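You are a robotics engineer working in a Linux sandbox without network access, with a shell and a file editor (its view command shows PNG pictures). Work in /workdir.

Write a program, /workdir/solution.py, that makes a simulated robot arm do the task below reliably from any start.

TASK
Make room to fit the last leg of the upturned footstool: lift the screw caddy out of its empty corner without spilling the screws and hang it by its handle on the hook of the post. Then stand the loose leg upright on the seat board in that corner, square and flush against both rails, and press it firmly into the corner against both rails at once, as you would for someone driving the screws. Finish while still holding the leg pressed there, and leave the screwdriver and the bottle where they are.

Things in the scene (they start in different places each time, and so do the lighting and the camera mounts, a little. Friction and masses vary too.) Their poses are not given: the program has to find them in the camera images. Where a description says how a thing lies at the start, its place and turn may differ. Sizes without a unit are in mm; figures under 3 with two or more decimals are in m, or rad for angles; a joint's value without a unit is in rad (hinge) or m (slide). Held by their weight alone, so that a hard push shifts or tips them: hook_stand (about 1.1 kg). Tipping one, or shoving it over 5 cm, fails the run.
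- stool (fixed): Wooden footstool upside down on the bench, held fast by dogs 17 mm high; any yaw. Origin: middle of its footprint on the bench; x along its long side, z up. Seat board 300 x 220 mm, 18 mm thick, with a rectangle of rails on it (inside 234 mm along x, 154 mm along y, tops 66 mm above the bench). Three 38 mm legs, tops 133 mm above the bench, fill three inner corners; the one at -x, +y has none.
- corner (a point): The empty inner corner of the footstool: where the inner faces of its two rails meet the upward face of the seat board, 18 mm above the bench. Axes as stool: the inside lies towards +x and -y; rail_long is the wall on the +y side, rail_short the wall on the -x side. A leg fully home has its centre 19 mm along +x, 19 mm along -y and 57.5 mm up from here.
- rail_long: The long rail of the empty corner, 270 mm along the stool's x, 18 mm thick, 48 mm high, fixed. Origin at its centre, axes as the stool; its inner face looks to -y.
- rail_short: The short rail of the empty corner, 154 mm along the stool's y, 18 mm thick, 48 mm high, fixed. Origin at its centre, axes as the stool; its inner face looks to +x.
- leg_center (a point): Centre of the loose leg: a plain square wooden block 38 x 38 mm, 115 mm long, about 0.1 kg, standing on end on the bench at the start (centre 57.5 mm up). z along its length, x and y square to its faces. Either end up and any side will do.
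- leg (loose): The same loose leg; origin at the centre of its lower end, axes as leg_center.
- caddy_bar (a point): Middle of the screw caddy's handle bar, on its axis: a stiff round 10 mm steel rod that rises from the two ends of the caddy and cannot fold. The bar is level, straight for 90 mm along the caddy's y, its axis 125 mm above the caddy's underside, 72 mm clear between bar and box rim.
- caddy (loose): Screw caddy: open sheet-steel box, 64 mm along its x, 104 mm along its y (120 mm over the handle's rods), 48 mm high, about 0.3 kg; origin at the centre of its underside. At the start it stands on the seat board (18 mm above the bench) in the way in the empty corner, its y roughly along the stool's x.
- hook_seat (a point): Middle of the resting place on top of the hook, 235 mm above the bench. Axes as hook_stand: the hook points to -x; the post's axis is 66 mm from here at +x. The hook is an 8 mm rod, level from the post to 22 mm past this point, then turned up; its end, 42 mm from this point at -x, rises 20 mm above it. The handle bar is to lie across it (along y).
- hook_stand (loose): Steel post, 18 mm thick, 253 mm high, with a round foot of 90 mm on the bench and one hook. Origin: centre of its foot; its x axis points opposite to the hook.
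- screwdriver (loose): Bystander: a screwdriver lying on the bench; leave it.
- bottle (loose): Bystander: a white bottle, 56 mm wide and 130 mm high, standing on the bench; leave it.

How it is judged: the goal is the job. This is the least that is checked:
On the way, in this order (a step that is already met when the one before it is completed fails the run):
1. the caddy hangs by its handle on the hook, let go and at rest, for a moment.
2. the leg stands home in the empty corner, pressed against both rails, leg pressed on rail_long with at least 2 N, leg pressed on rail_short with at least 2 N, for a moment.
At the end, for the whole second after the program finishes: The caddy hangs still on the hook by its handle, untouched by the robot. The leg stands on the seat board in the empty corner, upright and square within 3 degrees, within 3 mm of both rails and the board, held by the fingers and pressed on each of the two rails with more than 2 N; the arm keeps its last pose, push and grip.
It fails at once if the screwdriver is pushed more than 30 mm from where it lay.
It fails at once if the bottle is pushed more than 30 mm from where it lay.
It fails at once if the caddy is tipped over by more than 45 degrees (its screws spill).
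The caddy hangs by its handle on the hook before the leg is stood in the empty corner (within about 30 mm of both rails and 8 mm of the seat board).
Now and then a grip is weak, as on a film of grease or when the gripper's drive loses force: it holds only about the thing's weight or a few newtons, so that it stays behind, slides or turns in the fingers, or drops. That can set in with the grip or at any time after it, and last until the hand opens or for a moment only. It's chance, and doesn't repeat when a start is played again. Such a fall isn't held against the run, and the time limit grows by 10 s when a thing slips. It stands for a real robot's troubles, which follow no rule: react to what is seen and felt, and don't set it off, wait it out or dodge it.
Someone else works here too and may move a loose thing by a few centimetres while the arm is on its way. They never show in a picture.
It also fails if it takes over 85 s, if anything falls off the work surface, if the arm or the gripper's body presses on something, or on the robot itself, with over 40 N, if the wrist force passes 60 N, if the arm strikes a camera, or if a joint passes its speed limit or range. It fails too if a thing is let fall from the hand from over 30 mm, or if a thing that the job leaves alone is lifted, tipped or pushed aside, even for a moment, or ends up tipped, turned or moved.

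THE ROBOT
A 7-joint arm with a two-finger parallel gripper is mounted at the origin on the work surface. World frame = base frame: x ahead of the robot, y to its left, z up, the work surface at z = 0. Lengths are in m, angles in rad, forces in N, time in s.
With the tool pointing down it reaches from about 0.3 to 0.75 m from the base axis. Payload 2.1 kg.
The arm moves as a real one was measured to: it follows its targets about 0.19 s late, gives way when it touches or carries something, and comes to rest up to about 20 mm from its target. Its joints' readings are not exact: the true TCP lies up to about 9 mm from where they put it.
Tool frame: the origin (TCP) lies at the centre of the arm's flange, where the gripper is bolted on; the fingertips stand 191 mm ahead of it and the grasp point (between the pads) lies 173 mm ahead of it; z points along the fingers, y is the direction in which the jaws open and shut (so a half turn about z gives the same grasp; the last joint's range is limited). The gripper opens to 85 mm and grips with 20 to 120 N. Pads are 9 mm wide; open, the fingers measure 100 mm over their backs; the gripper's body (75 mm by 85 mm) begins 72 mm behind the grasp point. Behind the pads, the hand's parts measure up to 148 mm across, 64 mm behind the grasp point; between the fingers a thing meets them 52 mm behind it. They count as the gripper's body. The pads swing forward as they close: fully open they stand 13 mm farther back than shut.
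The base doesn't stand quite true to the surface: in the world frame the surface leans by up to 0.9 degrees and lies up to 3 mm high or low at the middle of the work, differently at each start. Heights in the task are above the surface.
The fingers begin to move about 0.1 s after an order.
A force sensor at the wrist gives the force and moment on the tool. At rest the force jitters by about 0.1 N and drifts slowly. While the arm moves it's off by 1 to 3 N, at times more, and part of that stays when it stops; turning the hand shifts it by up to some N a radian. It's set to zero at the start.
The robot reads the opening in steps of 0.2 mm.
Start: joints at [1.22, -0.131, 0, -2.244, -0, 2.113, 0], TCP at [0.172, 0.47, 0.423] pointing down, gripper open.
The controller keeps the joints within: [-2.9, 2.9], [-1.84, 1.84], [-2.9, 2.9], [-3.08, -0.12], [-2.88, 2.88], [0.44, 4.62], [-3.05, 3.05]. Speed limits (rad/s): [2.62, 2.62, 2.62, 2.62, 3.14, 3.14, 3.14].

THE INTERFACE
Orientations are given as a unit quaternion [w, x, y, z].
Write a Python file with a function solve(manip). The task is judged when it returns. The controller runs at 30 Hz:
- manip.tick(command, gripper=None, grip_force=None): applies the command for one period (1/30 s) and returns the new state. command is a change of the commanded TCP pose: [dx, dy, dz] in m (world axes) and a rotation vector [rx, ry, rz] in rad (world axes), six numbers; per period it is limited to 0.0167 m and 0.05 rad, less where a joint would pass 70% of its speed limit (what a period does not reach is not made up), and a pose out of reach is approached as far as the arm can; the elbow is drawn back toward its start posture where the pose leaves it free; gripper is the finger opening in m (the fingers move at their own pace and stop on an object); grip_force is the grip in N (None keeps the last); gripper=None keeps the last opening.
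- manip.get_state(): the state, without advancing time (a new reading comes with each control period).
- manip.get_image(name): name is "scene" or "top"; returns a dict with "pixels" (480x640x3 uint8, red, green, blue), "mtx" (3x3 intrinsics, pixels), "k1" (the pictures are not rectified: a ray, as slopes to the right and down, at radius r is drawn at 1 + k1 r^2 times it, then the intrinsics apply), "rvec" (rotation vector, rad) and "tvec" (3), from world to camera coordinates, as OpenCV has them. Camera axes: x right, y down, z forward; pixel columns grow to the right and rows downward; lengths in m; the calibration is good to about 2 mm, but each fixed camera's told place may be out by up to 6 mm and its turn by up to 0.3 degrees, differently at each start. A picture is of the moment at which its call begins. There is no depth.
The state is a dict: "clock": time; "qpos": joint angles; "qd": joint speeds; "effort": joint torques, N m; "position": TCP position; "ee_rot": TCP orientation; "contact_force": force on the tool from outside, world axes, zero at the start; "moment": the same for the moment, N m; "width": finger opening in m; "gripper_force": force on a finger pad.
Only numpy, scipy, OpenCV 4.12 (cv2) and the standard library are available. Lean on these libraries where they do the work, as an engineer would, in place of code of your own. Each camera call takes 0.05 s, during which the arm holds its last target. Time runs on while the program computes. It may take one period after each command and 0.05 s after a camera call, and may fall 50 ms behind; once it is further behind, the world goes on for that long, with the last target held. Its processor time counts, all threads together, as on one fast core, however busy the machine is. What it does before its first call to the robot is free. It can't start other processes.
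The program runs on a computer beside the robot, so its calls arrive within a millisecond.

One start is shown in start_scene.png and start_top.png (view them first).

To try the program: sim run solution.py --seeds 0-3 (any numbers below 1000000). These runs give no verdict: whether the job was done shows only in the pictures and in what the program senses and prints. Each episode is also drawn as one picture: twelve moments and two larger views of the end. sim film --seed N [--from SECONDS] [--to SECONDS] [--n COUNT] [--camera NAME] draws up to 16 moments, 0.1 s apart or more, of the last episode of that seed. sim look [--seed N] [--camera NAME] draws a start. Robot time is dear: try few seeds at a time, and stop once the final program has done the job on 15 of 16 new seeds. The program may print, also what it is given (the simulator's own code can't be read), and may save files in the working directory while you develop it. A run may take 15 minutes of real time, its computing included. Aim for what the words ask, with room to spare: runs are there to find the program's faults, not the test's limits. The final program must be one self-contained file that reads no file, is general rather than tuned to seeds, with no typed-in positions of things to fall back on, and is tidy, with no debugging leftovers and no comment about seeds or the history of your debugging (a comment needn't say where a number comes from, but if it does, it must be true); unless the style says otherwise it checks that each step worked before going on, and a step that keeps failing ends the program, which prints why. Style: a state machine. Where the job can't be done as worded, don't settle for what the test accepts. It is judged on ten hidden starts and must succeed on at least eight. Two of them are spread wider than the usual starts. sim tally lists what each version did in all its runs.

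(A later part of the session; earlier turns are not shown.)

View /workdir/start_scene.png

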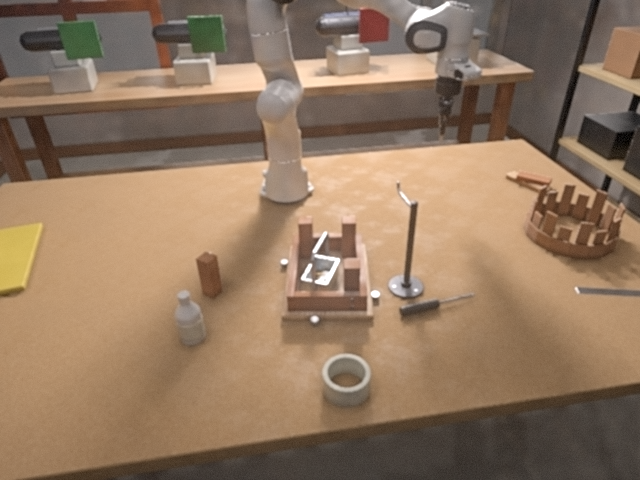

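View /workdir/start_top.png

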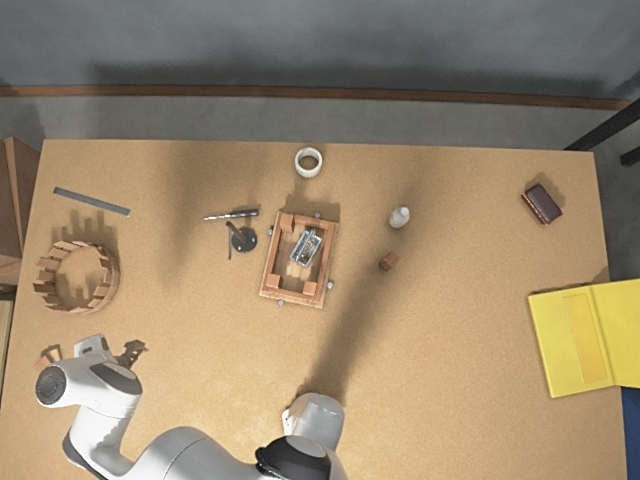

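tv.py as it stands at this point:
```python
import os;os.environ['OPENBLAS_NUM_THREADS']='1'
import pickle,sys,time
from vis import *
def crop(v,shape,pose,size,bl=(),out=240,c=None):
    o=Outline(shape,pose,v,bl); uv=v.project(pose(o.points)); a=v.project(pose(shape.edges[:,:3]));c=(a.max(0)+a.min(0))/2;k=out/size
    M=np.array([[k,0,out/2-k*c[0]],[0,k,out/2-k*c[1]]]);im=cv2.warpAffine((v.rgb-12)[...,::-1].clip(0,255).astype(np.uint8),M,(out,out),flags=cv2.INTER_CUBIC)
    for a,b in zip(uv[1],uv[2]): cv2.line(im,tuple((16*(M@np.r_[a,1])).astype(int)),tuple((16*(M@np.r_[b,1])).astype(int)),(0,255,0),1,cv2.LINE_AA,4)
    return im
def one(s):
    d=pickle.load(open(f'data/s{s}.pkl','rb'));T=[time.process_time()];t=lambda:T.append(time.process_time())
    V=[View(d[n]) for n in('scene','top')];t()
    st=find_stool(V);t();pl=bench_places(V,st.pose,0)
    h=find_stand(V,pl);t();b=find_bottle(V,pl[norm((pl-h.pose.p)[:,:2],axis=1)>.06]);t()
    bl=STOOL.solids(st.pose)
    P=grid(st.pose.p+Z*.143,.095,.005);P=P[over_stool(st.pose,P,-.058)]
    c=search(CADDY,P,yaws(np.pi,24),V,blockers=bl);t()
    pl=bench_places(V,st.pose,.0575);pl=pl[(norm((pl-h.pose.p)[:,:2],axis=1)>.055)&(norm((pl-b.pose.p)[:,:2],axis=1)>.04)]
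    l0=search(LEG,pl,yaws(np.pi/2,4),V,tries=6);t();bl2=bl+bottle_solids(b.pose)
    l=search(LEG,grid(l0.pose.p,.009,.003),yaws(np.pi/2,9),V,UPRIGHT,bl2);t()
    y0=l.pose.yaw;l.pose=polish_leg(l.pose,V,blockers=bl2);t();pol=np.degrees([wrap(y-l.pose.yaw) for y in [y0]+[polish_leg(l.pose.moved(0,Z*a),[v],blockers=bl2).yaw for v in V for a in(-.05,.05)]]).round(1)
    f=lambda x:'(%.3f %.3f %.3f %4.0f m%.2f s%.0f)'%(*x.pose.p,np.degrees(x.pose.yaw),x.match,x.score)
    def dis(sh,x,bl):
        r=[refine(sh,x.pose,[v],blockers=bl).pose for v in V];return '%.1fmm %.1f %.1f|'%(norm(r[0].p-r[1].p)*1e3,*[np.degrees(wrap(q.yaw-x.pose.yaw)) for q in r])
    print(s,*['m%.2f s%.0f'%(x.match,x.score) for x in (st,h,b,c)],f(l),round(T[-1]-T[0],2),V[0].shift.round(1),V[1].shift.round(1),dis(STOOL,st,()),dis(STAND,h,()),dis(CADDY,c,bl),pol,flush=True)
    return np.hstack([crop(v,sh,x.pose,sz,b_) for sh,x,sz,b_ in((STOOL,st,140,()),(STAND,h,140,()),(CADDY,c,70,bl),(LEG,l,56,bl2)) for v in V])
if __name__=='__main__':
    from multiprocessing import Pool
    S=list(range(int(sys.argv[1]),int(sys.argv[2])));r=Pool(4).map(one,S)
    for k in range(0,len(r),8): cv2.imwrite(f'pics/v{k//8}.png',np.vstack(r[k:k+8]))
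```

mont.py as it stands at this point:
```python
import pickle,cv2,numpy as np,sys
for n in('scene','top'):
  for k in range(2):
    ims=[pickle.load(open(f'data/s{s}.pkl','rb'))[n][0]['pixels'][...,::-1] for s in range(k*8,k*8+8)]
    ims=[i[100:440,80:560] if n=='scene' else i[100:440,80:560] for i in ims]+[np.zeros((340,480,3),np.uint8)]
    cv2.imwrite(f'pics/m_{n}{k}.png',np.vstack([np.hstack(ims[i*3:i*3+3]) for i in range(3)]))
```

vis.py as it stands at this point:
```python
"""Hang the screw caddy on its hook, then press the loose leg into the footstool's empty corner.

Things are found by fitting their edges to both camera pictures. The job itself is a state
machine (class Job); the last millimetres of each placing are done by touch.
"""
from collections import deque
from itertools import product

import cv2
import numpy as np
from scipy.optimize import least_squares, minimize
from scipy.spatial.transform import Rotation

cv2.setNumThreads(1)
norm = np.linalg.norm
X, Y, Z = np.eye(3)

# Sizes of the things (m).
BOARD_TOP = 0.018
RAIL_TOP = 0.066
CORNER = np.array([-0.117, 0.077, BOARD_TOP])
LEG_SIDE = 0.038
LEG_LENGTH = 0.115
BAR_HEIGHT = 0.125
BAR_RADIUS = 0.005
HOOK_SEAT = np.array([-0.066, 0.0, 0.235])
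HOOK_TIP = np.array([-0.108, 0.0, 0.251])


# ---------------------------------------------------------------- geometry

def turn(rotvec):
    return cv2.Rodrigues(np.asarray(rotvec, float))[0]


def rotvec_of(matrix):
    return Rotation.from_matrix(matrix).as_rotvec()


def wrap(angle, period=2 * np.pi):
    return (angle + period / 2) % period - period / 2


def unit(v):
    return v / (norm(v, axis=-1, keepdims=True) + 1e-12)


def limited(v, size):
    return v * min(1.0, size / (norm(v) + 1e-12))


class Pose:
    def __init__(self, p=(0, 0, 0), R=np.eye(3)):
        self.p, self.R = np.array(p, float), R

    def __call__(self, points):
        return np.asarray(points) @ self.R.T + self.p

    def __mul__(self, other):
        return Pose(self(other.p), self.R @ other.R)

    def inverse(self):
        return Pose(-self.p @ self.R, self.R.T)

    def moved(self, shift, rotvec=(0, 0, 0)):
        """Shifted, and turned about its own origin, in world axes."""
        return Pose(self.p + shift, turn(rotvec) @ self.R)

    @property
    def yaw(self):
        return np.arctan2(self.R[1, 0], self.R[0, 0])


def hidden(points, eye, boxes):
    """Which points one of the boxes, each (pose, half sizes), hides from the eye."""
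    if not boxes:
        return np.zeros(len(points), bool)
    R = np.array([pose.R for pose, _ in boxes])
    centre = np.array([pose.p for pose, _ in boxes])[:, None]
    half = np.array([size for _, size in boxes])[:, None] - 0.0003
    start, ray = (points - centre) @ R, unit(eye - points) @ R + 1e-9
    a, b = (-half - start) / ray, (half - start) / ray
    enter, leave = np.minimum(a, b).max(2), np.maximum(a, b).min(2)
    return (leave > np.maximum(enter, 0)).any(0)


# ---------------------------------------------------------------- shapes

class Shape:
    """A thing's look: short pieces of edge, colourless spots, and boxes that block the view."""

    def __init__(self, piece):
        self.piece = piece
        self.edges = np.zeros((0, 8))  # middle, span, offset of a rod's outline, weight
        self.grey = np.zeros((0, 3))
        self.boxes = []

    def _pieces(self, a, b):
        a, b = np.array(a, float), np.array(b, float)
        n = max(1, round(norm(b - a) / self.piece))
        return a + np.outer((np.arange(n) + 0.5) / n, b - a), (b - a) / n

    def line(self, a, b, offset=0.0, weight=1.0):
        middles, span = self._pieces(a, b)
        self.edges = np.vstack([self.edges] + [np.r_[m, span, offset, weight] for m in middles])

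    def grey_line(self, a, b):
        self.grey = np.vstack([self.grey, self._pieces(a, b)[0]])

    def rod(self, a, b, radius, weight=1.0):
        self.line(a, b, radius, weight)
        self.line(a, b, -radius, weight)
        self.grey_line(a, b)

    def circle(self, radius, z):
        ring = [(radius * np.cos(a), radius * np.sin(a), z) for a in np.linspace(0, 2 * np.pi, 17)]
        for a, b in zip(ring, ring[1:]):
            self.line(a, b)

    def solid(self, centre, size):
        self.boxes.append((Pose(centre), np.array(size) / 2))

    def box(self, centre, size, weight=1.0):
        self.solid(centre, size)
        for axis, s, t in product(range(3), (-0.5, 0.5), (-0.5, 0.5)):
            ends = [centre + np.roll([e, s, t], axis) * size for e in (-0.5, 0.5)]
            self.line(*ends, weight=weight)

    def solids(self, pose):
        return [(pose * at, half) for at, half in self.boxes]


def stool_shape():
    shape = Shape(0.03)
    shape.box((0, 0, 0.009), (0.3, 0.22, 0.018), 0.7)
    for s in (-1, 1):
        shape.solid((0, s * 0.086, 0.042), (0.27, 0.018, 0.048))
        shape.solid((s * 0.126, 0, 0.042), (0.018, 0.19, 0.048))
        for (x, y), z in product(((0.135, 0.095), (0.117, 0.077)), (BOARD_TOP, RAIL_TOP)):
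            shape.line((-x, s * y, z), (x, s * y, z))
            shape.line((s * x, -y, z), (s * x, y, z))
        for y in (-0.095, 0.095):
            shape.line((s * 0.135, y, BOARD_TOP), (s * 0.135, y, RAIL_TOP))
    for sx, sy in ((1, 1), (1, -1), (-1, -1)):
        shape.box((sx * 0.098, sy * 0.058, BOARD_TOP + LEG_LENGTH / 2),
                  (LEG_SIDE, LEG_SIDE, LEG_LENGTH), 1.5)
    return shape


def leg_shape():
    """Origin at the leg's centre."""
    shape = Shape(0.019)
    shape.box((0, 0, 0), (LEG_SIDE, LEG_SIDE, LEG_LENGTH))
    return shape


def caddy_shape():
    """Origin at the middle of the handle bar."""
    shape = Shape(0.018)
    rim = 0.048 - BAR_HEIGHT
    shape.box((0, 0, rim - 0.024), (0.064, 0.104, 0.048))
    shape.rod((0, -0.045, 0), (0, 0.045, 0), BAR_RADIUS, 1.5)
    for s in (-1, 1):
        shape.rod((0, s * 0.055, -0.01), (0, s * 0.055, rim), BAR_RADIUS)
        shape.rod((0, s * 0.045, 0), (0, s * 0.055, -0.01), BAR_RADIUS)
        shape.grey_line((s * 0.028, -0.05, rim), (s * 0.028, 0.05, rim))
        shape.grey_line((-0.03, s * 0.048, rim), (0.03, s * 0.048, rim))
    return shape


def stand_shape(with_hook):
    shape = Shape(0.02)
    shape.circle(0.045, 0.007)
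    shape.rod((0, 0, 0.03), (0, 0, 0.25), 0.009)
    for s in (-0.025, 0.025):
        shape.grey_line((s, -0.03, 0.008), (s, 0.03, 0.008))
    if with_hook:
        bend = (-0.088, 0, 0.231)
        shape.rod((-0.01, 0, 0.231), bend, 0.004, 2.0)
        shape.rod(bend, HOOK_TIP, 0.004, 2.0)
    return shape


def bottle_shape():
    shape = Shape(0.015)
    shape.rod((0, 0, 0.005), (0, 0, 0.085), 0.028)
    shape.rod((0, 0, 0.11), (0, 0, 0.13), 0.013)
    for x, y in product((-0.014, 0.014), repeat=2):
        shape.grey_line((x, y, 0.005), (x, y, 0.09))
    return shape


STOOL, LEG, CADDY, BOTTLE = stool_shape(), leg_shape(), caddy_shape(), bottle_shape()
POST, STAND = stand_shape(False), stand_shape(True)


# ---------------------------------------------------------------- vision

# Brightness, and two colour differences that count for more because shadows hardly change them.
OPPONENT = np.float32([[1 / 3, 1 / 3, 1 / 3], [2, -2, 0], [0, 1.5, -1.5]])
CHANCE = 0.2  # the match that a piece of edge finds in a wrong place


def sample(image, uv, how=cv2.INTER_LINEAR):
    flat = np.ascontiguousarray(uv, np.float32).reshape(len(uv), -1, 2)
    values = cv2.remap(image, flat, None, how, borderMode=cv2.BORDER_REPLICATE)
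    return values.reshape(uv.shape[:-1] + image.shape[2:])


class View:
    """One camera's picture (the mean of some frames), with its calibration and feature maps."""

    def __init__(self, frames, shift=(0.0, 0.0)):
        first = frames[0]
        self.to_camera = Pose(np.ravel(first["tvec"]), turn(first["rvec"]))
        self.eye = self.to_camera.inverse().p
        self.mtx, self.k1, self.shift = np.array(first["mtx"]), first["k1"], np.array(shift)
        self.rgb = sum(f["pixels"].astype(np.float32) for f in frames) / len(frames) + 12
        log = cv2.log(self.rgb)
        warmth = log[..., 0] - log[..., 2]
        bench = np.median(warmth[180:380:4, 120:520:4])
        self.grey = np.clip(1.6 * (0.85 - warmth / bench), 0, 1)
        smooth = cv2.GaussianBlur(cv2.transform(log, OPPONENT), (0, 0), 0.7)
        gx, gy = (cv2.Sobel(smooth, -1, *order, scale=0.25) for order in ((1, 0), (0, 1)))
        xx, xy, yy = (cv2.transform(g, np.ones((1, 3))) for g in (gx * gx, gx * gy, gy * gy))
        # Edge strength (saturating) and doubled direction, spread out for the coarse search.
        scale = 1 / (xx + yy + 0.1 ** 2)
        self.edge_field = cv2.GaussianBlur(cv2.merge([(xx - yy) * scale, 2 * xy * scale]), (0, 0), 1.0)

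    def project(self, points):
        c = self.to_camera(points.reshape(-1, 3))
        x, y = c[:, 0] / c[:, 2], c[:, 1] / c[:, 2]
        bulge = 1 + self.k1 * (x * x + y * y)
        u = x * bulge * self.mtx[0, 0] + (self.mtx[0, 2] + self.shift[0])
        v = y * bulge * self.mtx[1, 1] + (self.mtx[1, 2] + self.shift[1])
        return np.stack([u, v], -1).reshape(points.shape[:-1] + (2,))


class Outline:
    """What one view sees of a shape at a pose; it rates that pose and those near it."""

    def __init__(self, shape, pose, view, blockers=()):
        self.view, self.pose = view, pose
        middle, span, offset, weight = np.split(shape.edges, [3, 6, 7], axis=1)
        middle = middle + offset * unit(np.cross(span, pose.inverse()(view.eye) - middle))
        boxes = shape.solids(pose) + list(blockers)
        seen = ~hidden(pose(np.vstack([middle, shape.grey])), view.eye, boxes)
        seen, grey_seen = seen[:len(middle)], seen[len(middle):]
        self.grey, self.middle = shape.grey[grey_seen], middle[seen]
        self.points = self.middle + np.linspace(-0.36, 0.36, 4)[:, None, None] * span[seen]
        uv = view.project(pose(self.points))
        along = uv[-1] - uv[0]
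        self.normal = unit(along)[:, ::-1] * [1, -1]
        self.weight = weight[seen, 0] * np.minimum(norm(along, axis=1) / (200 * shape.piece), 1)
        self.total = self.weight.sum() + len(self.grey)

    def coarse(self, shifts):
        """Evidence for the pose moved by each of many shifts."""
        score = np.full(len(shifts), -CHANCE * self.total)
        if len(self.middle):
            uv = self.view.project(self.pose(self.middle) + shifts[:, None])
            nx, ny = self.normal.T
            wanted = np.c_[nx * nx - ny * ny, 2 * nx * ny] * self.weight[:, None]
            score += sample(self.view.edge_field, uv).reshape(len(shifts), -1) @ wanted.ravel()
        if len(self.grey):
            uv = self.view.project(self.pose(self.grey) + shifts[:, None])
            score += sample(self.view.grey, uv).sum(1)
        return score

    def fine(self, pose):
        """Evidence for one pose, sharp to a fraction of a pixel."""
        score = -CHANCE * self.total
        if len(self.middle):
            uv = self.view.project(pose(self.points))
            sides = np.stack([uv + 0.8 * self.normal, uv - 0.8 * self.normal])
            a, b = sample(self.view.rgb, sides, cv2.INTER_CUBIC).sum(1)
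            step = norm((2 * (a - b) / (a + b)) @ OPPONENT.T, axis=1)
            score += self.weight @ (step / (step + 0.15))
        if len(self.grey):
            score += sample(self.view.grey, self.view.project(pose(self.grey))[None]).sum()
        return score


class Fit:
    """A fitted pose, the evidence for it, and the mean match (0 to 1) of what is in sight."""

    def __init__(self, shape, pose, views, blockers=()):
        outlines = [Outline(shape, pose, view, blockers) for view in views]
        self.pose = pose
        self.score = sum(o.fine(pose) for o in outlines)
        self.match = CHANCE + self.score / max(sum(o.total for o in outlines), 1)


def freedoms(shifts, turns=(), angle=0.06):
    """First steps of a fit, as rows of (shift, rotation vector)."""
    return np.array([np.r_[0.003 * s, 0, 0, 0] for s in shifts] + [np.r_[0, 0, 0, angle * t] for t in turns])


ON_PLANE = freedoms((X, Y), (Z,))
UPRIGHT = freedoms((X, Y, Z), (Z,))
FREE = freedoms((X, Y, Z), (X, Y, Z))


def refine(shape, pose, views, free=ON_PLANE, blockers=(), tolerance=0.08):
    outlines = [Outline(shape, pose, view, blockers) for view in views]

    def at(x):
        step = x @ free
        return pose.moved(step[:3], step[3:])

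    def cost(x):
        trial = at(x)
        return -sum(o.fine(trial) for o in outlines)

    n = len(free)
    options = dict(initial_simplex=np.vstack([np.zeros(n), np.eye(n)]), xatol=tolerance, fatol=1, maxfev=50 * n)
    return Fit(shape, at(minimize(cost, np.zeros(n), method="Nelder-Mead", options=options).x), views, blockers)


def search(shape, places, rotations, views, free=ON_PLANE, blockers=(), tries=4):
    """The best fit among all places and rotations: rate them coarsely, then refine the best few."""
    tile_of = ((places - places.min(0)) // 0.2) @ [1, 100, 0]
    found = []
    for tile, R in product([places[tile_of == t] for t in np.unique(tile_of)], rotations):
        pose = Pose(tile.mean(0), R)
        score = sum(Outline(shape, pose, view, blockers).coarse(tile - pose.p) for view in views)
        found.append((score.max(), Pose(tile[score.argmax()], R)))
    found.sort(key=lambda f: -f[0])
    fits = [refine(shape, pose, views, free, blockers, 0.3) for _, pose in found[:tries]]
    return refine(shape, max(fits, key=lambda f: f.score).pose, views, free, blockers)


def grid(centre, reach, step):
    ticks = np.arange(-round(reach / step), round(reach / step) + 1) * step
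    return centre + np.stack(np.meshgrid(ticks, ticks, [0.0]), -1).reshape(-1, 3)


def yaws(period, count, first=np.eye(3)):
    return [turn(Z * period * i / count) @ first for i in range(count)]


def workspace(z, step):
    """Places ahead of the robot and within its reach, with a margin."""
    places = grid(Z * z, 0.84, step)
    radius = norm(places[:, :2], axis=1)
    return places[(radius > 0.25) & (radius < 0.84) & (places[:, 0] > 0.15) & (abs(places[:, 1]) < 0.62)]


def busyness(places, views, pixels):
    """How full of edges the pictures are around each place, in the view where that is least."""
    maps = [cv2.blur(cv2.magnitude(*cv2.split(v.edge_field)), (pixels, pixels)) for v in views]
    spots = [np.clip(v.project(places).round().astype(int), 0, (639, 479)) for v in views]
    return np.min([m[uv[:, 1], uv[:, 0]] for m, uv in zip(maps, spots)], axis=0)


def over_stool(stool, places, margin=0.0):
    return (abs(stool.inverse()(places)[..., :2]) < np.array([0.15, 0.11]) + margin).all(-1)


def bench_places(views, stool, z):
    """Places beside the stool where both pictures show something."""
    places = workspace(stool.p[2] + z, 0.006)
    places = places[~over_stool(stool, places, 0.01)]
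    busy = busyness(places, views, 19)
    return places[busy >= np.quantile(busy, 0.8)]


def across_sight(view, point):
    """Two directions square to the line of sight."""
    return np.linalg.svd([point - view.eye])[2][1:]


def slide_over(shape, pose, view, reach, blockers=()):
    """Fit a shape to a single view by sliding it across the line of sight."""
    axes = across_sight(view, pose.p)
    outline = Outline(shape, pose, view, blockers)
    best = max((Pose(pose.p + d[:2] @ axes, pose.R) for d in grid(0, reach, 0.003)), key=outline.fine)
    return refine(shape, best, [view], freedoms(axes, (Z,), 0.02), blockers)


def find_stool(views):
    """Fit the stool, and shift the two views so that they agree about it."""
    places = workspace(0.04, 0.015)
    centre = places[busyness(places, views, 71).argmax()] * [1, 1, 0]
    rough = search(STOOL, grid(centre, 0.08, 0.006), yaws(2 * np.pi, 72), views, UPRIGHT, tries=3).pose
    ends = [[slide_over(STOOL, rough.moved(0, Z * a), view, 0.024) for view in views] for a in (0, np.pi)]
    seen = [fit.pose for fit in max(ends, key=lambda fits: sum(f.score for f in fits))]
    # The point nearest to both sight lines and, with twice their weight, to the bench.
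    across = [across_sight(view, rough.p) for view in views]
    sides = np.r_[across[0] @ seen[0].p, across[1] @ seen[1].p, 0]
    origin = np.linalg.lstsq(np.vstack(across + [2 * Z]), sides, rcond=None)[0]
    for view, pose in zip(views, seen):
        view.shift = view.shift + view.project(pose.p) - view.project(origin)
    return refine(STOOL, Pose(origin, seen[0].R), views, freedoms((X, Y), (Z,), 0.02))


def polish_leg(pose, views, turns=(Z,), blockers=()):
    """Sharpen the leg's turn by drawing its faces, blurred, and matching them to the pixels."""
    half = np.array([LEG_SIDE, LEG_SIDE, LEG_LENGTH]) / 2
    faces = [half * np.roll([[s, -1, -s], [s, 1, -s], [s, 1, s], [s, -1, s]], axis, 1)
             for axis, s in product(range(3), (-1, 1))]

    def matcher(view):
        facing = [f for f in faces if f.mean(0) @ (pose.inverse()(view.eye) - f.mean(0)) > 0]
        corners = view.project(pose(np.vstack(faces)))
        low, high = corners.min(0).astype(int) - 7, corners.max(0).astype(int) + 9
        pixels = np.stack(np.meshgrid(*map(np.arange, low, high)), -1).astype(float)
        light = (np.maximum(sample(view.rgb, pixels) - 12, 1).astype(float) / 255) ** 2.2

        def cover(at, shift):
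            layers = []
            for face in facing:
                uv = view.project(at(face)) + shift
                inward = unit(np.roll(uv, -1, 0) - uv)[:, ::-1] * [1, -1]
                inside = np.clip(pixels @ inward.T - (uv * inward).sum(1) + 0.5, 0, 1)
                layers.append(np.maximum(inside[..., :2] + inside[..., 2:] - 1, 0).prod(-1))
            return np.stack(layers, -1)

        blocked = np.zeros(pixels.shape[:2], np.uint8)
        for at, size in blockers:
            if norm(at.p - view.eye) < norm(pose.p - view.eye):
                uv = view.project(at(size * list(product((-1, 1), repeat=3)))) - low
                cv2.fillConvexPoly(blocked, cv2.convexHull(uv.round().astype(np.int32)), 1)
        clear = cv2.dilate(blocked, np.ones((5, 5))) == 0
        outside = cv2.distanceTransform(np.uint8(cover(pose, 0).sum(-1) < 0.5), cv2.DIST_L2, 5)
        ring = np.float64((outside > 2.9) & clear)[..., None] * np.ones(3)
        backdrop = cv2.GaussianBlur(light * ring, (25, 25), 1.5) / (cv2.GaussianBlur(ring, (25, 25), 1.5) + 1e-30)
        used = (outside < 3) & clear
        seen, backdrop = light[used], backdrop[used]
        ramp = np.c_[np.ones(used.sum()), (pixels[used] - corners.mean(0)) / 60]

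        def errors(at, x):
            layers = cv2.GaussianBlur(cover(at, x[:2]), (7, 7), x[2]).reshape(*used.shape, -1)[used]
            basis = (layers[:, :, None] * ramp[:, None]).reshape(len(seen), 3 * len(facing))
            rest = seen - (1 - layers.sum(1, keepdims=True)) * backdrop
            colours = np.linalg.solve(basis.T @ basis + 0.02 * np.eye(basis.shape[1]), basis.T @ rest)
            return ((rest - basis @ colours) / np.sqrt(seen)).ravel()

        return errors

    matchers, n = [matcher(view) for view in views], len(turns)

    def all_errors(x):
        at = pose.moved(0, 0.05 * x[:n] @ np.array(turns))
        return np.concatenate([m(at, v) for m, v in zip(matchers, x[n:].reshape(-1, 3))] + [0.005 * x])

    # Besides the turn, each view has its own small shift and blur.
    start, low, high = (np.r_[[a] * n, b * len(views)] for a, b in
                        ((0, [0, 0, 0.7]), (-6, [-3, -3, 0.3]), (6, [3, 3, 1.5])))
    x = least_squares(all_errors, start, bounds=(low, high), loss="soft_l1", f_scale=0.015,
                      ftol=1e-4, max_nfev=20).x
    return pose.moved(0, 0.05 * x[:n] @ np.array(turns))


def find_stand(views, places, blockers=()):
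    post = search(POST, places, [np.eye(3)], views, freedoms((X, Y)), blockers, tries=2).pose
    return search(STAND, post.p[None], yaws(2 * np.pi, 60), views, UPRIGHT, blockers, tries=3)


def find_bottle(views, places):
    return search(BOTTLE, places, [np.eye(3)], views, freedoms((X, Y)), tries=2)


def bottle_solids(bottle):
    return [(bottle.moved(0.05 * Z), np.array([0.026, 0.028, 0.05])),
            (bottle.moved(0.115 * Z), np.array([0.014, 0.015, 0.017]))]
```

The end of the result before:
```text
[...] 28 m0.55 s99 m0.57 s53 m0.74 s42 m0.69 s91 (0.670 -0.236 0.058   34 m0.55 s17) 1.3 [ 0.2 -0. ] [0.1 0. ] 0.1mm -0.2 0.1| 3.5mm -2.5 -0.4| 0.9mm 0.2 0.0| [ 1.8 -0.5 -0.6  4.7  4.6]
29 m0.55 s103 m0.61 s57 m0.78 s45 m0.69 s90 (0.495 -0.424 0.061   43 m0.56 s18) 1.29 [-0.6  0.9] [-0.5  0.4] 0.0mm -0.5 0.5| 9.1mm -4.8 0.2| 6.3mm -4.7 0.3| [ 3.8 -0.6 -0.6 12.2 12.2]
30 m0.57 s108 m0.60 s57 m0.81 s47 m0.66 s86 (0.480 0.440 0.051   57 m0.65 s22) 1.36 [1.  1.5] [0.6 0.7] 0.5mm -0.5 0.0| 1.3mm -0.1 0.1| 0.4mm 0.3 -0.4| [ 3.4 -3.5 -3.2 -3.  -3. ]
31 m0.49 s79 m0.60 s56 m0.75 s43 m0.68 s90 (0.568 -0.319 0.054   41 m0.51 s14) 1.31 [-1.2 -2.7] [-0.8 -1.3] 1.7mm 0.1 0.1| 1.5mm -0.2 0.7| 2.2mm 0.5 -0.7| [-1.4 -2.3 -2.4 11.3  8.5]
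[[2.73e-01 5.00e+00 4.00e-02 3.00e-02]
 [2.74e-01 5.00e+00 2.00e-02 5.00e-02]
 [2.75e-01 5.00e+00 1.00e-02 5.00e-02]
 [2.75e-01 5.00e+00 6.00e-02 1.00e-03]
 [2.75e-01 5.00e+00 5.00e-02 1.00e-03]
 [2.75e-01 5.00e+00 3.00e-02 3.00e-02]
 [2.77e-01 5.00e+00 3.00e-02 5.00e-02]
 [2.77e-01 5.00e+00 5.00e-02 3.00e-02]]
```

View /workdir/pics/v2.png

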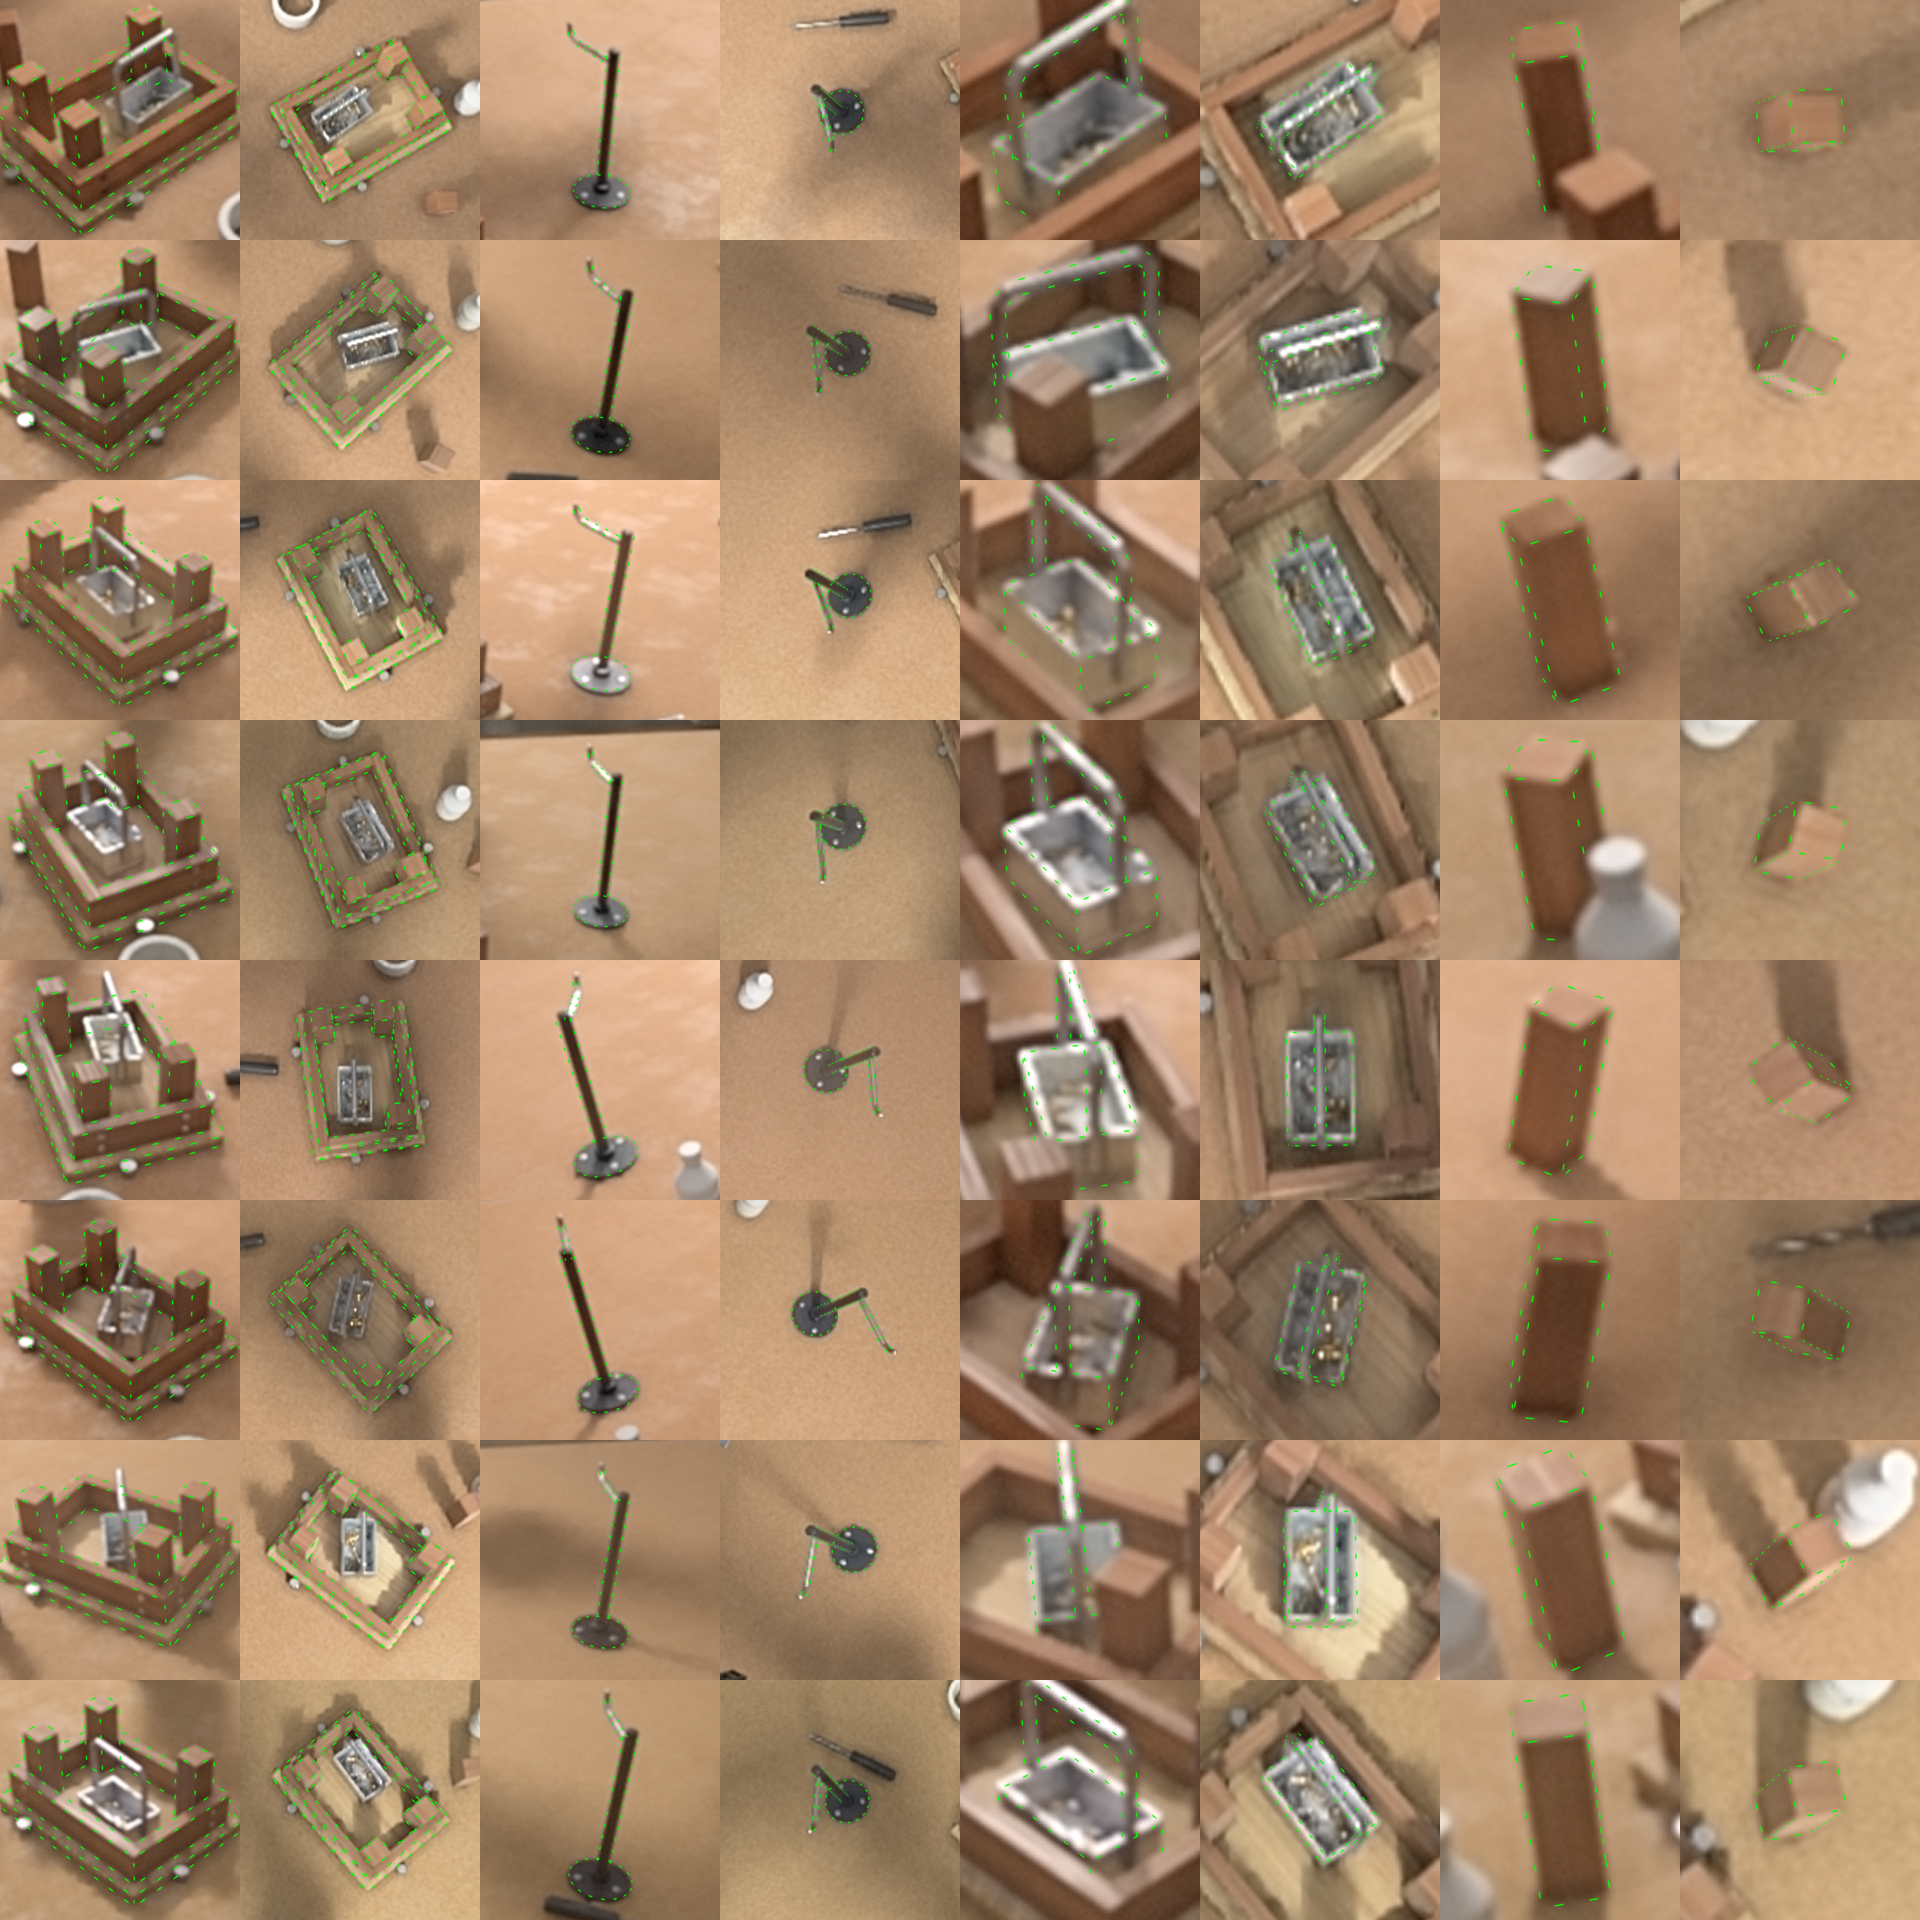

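```bash
cd /workdir; cat > tp.py <<'E'
import os;os.environ['OPENBLAS_NUM_THREADS']='1'
import pickle,inspect,vis
from vis import *
src=inspect.getsource(polish_leg)
OPT=[(g,w) for g in(1,1.5,2.2) for w in(.036,.037,.038)]
def one(s):
    d=pickle.load(open(f'data/s{s}.pkl','rb'));V=[View(d[n]) for n in('scene','top')]
    st=find_stool(V);pl=bench_places(V,st.pose,0);h=find_stand(V,pl);b=find_bottle(V,pl[norm((pl-h.pose.p)[:,:2],axis=1)>.06])
    pl=bench_places(V,st.pose,.0575);pl=pl[(norm((pl-h.pose.p)[:,:2],axis=1)>.055)&(norm((pl-b.pose.p)[:,:2],axis=1)>.04)]
    l0=search(LEG,pl,yaws(np.pi/2,4),V,tries=6);bl2=STOOL.solids(st.pose)+bottle_solids(b.pose)
    l=search(LEG,grid(l0.pose.p,.009,.003),yaws(np.pi/2,9),V,UPRIGHT,bl2);out=[]
    for g,w in OPT:
        ns=dict(vars(vis),LEG_SIDE=w);exec(src.replace('** 2.2','** %g'%g),ns)
        out.append([wrap(ns['polish_leg'](l.pose,v,blockers=bl2).yaw-l.pose.yaw) for v in(V[:1],V[1:],V)])
    return np.degrees(out)
from multiprocessing import Pool
r=np.array(Pool(4).map(one,range(32)))
for i,o in enumerate(OPT): print(o,np.percentile(abs(r[:,i,0]-r[:,i,1]),[50,75,90]).round(1),np.percentile(abs(r[:,i,2]),[50,75,90]).round(1))
E
python3 tp.py
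```

```text
(1, 0.036) [1.7 5.5 8. ] [2.2 5.1 7.4]
(1, 0.037) [ 6.3 10.5 14.9] [2.7 4.6 7.2]
(1, 0.038) [11.3 16.1 18.6] [2.8 6.3 9.4]
(1.5, 0.036) [1.9 4.2 5.6] [2.4 5.2 8.2]
(1.5, 0.037) [ 5.8  9.1 13.4] [2.8 4.3 7. ]
(1.5, 0.038) [ 9.9 14.2 18.3] [3.5 6.2 9.1]
(2.2, 0.036) [2.7 3.8 4.8] [2.8 5.3 9.5]
(2.2, 0.037) [ 4.4  6.6 11.8] [2.1 4.3 7.1]
(2.2, 0.038) [ 8.7 11.8 17.9] [3.5 4.7 8.6]
```

```bash
cd /workdir; python3 - <<'E'
s=open('vis.py').read()
s=s.replace("def cover(at, shift):","def cover(at, shift=0.0, slim=0.0):").replace("view.project(at(face)) + shift","view.project(at(face * (1 - 0.05 * slim * (X + Y)))) + shift")
s=s.replace("cover(pose, 0)","cover(pose)").replace("cover(at, x[:2])","cover(at, x[:2], x[3])").replace("x[n:].reshape(-1, 3)","x[n:].reshape(-1, 4)")
s=s.replace("((0, [0, 0, 0.7]), (-6, [-3, -3, 0.3]), (6, [3, 3, 1.5]))","((0, [0, 0, 0.7, 1]), (-6, [-3, -3, 0.3, -1]), (6, [3, 3, 1.5, 3]))")
s=s.replace("own small shift and blur.","own small shift, blur and apparent width of the leg.")
open('vis.py','w').write(s)
E
sed -i 's/for w in(.036,.037,.038)/for w in(.038,)/' tp.py; echo "print(r[:,2].round(1).T)" >> tp.py; python3 tp.py
```

```text
(1, 0.038) [1.6 2.9 4.5] [2.6 5.9 9.3]
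(1.5, 0.038) [1.4 2.9 4. ] [2.7 5.8 9.4]
(2.2, 0.038) [1.3 2.8 4. ] [2.8 5.3 9.9]
[[  0.8   0.1 -15.1   0.8  -0.1  -0.6  -9.9   7.9  -0.6  -0.2  -1.   16.8
   -0.5  -5.1   2.1   2.6  -0.8  -3.9   4.   -6.3  -6.5   4.2   2.3  -0.8
   -1.9   4.1   1.6  -0.5   4.1  12.8  -1.8  10.9]
 [  0.3  -1.7 -12.5   4.9   2.3   0.4  -8.9   4.5  -0.3  -4.    0.4  16.6
    0.4  -5.7   2.2   1.3  -4.7  -3.    3.   -2.3  -5.7   5.3   1.8  -1.9
   -0.3   1.9  -1.6  -0.    2.5   8.2 -10.7  12.2]
 [  0.8  -1.1 -15.    3.4   0.    0.1  -9.9   7.7   0.9  -1.6  -0.7  16.6
   -0.4  -5.1   2.2   1.6  -0.7  -3.6   3.9  -5.6  -6.3   4.2   1.9  -1.7
   -1.4   3.8   0.9  -0.7   3.7   9.   -5.2  12.2]]
```

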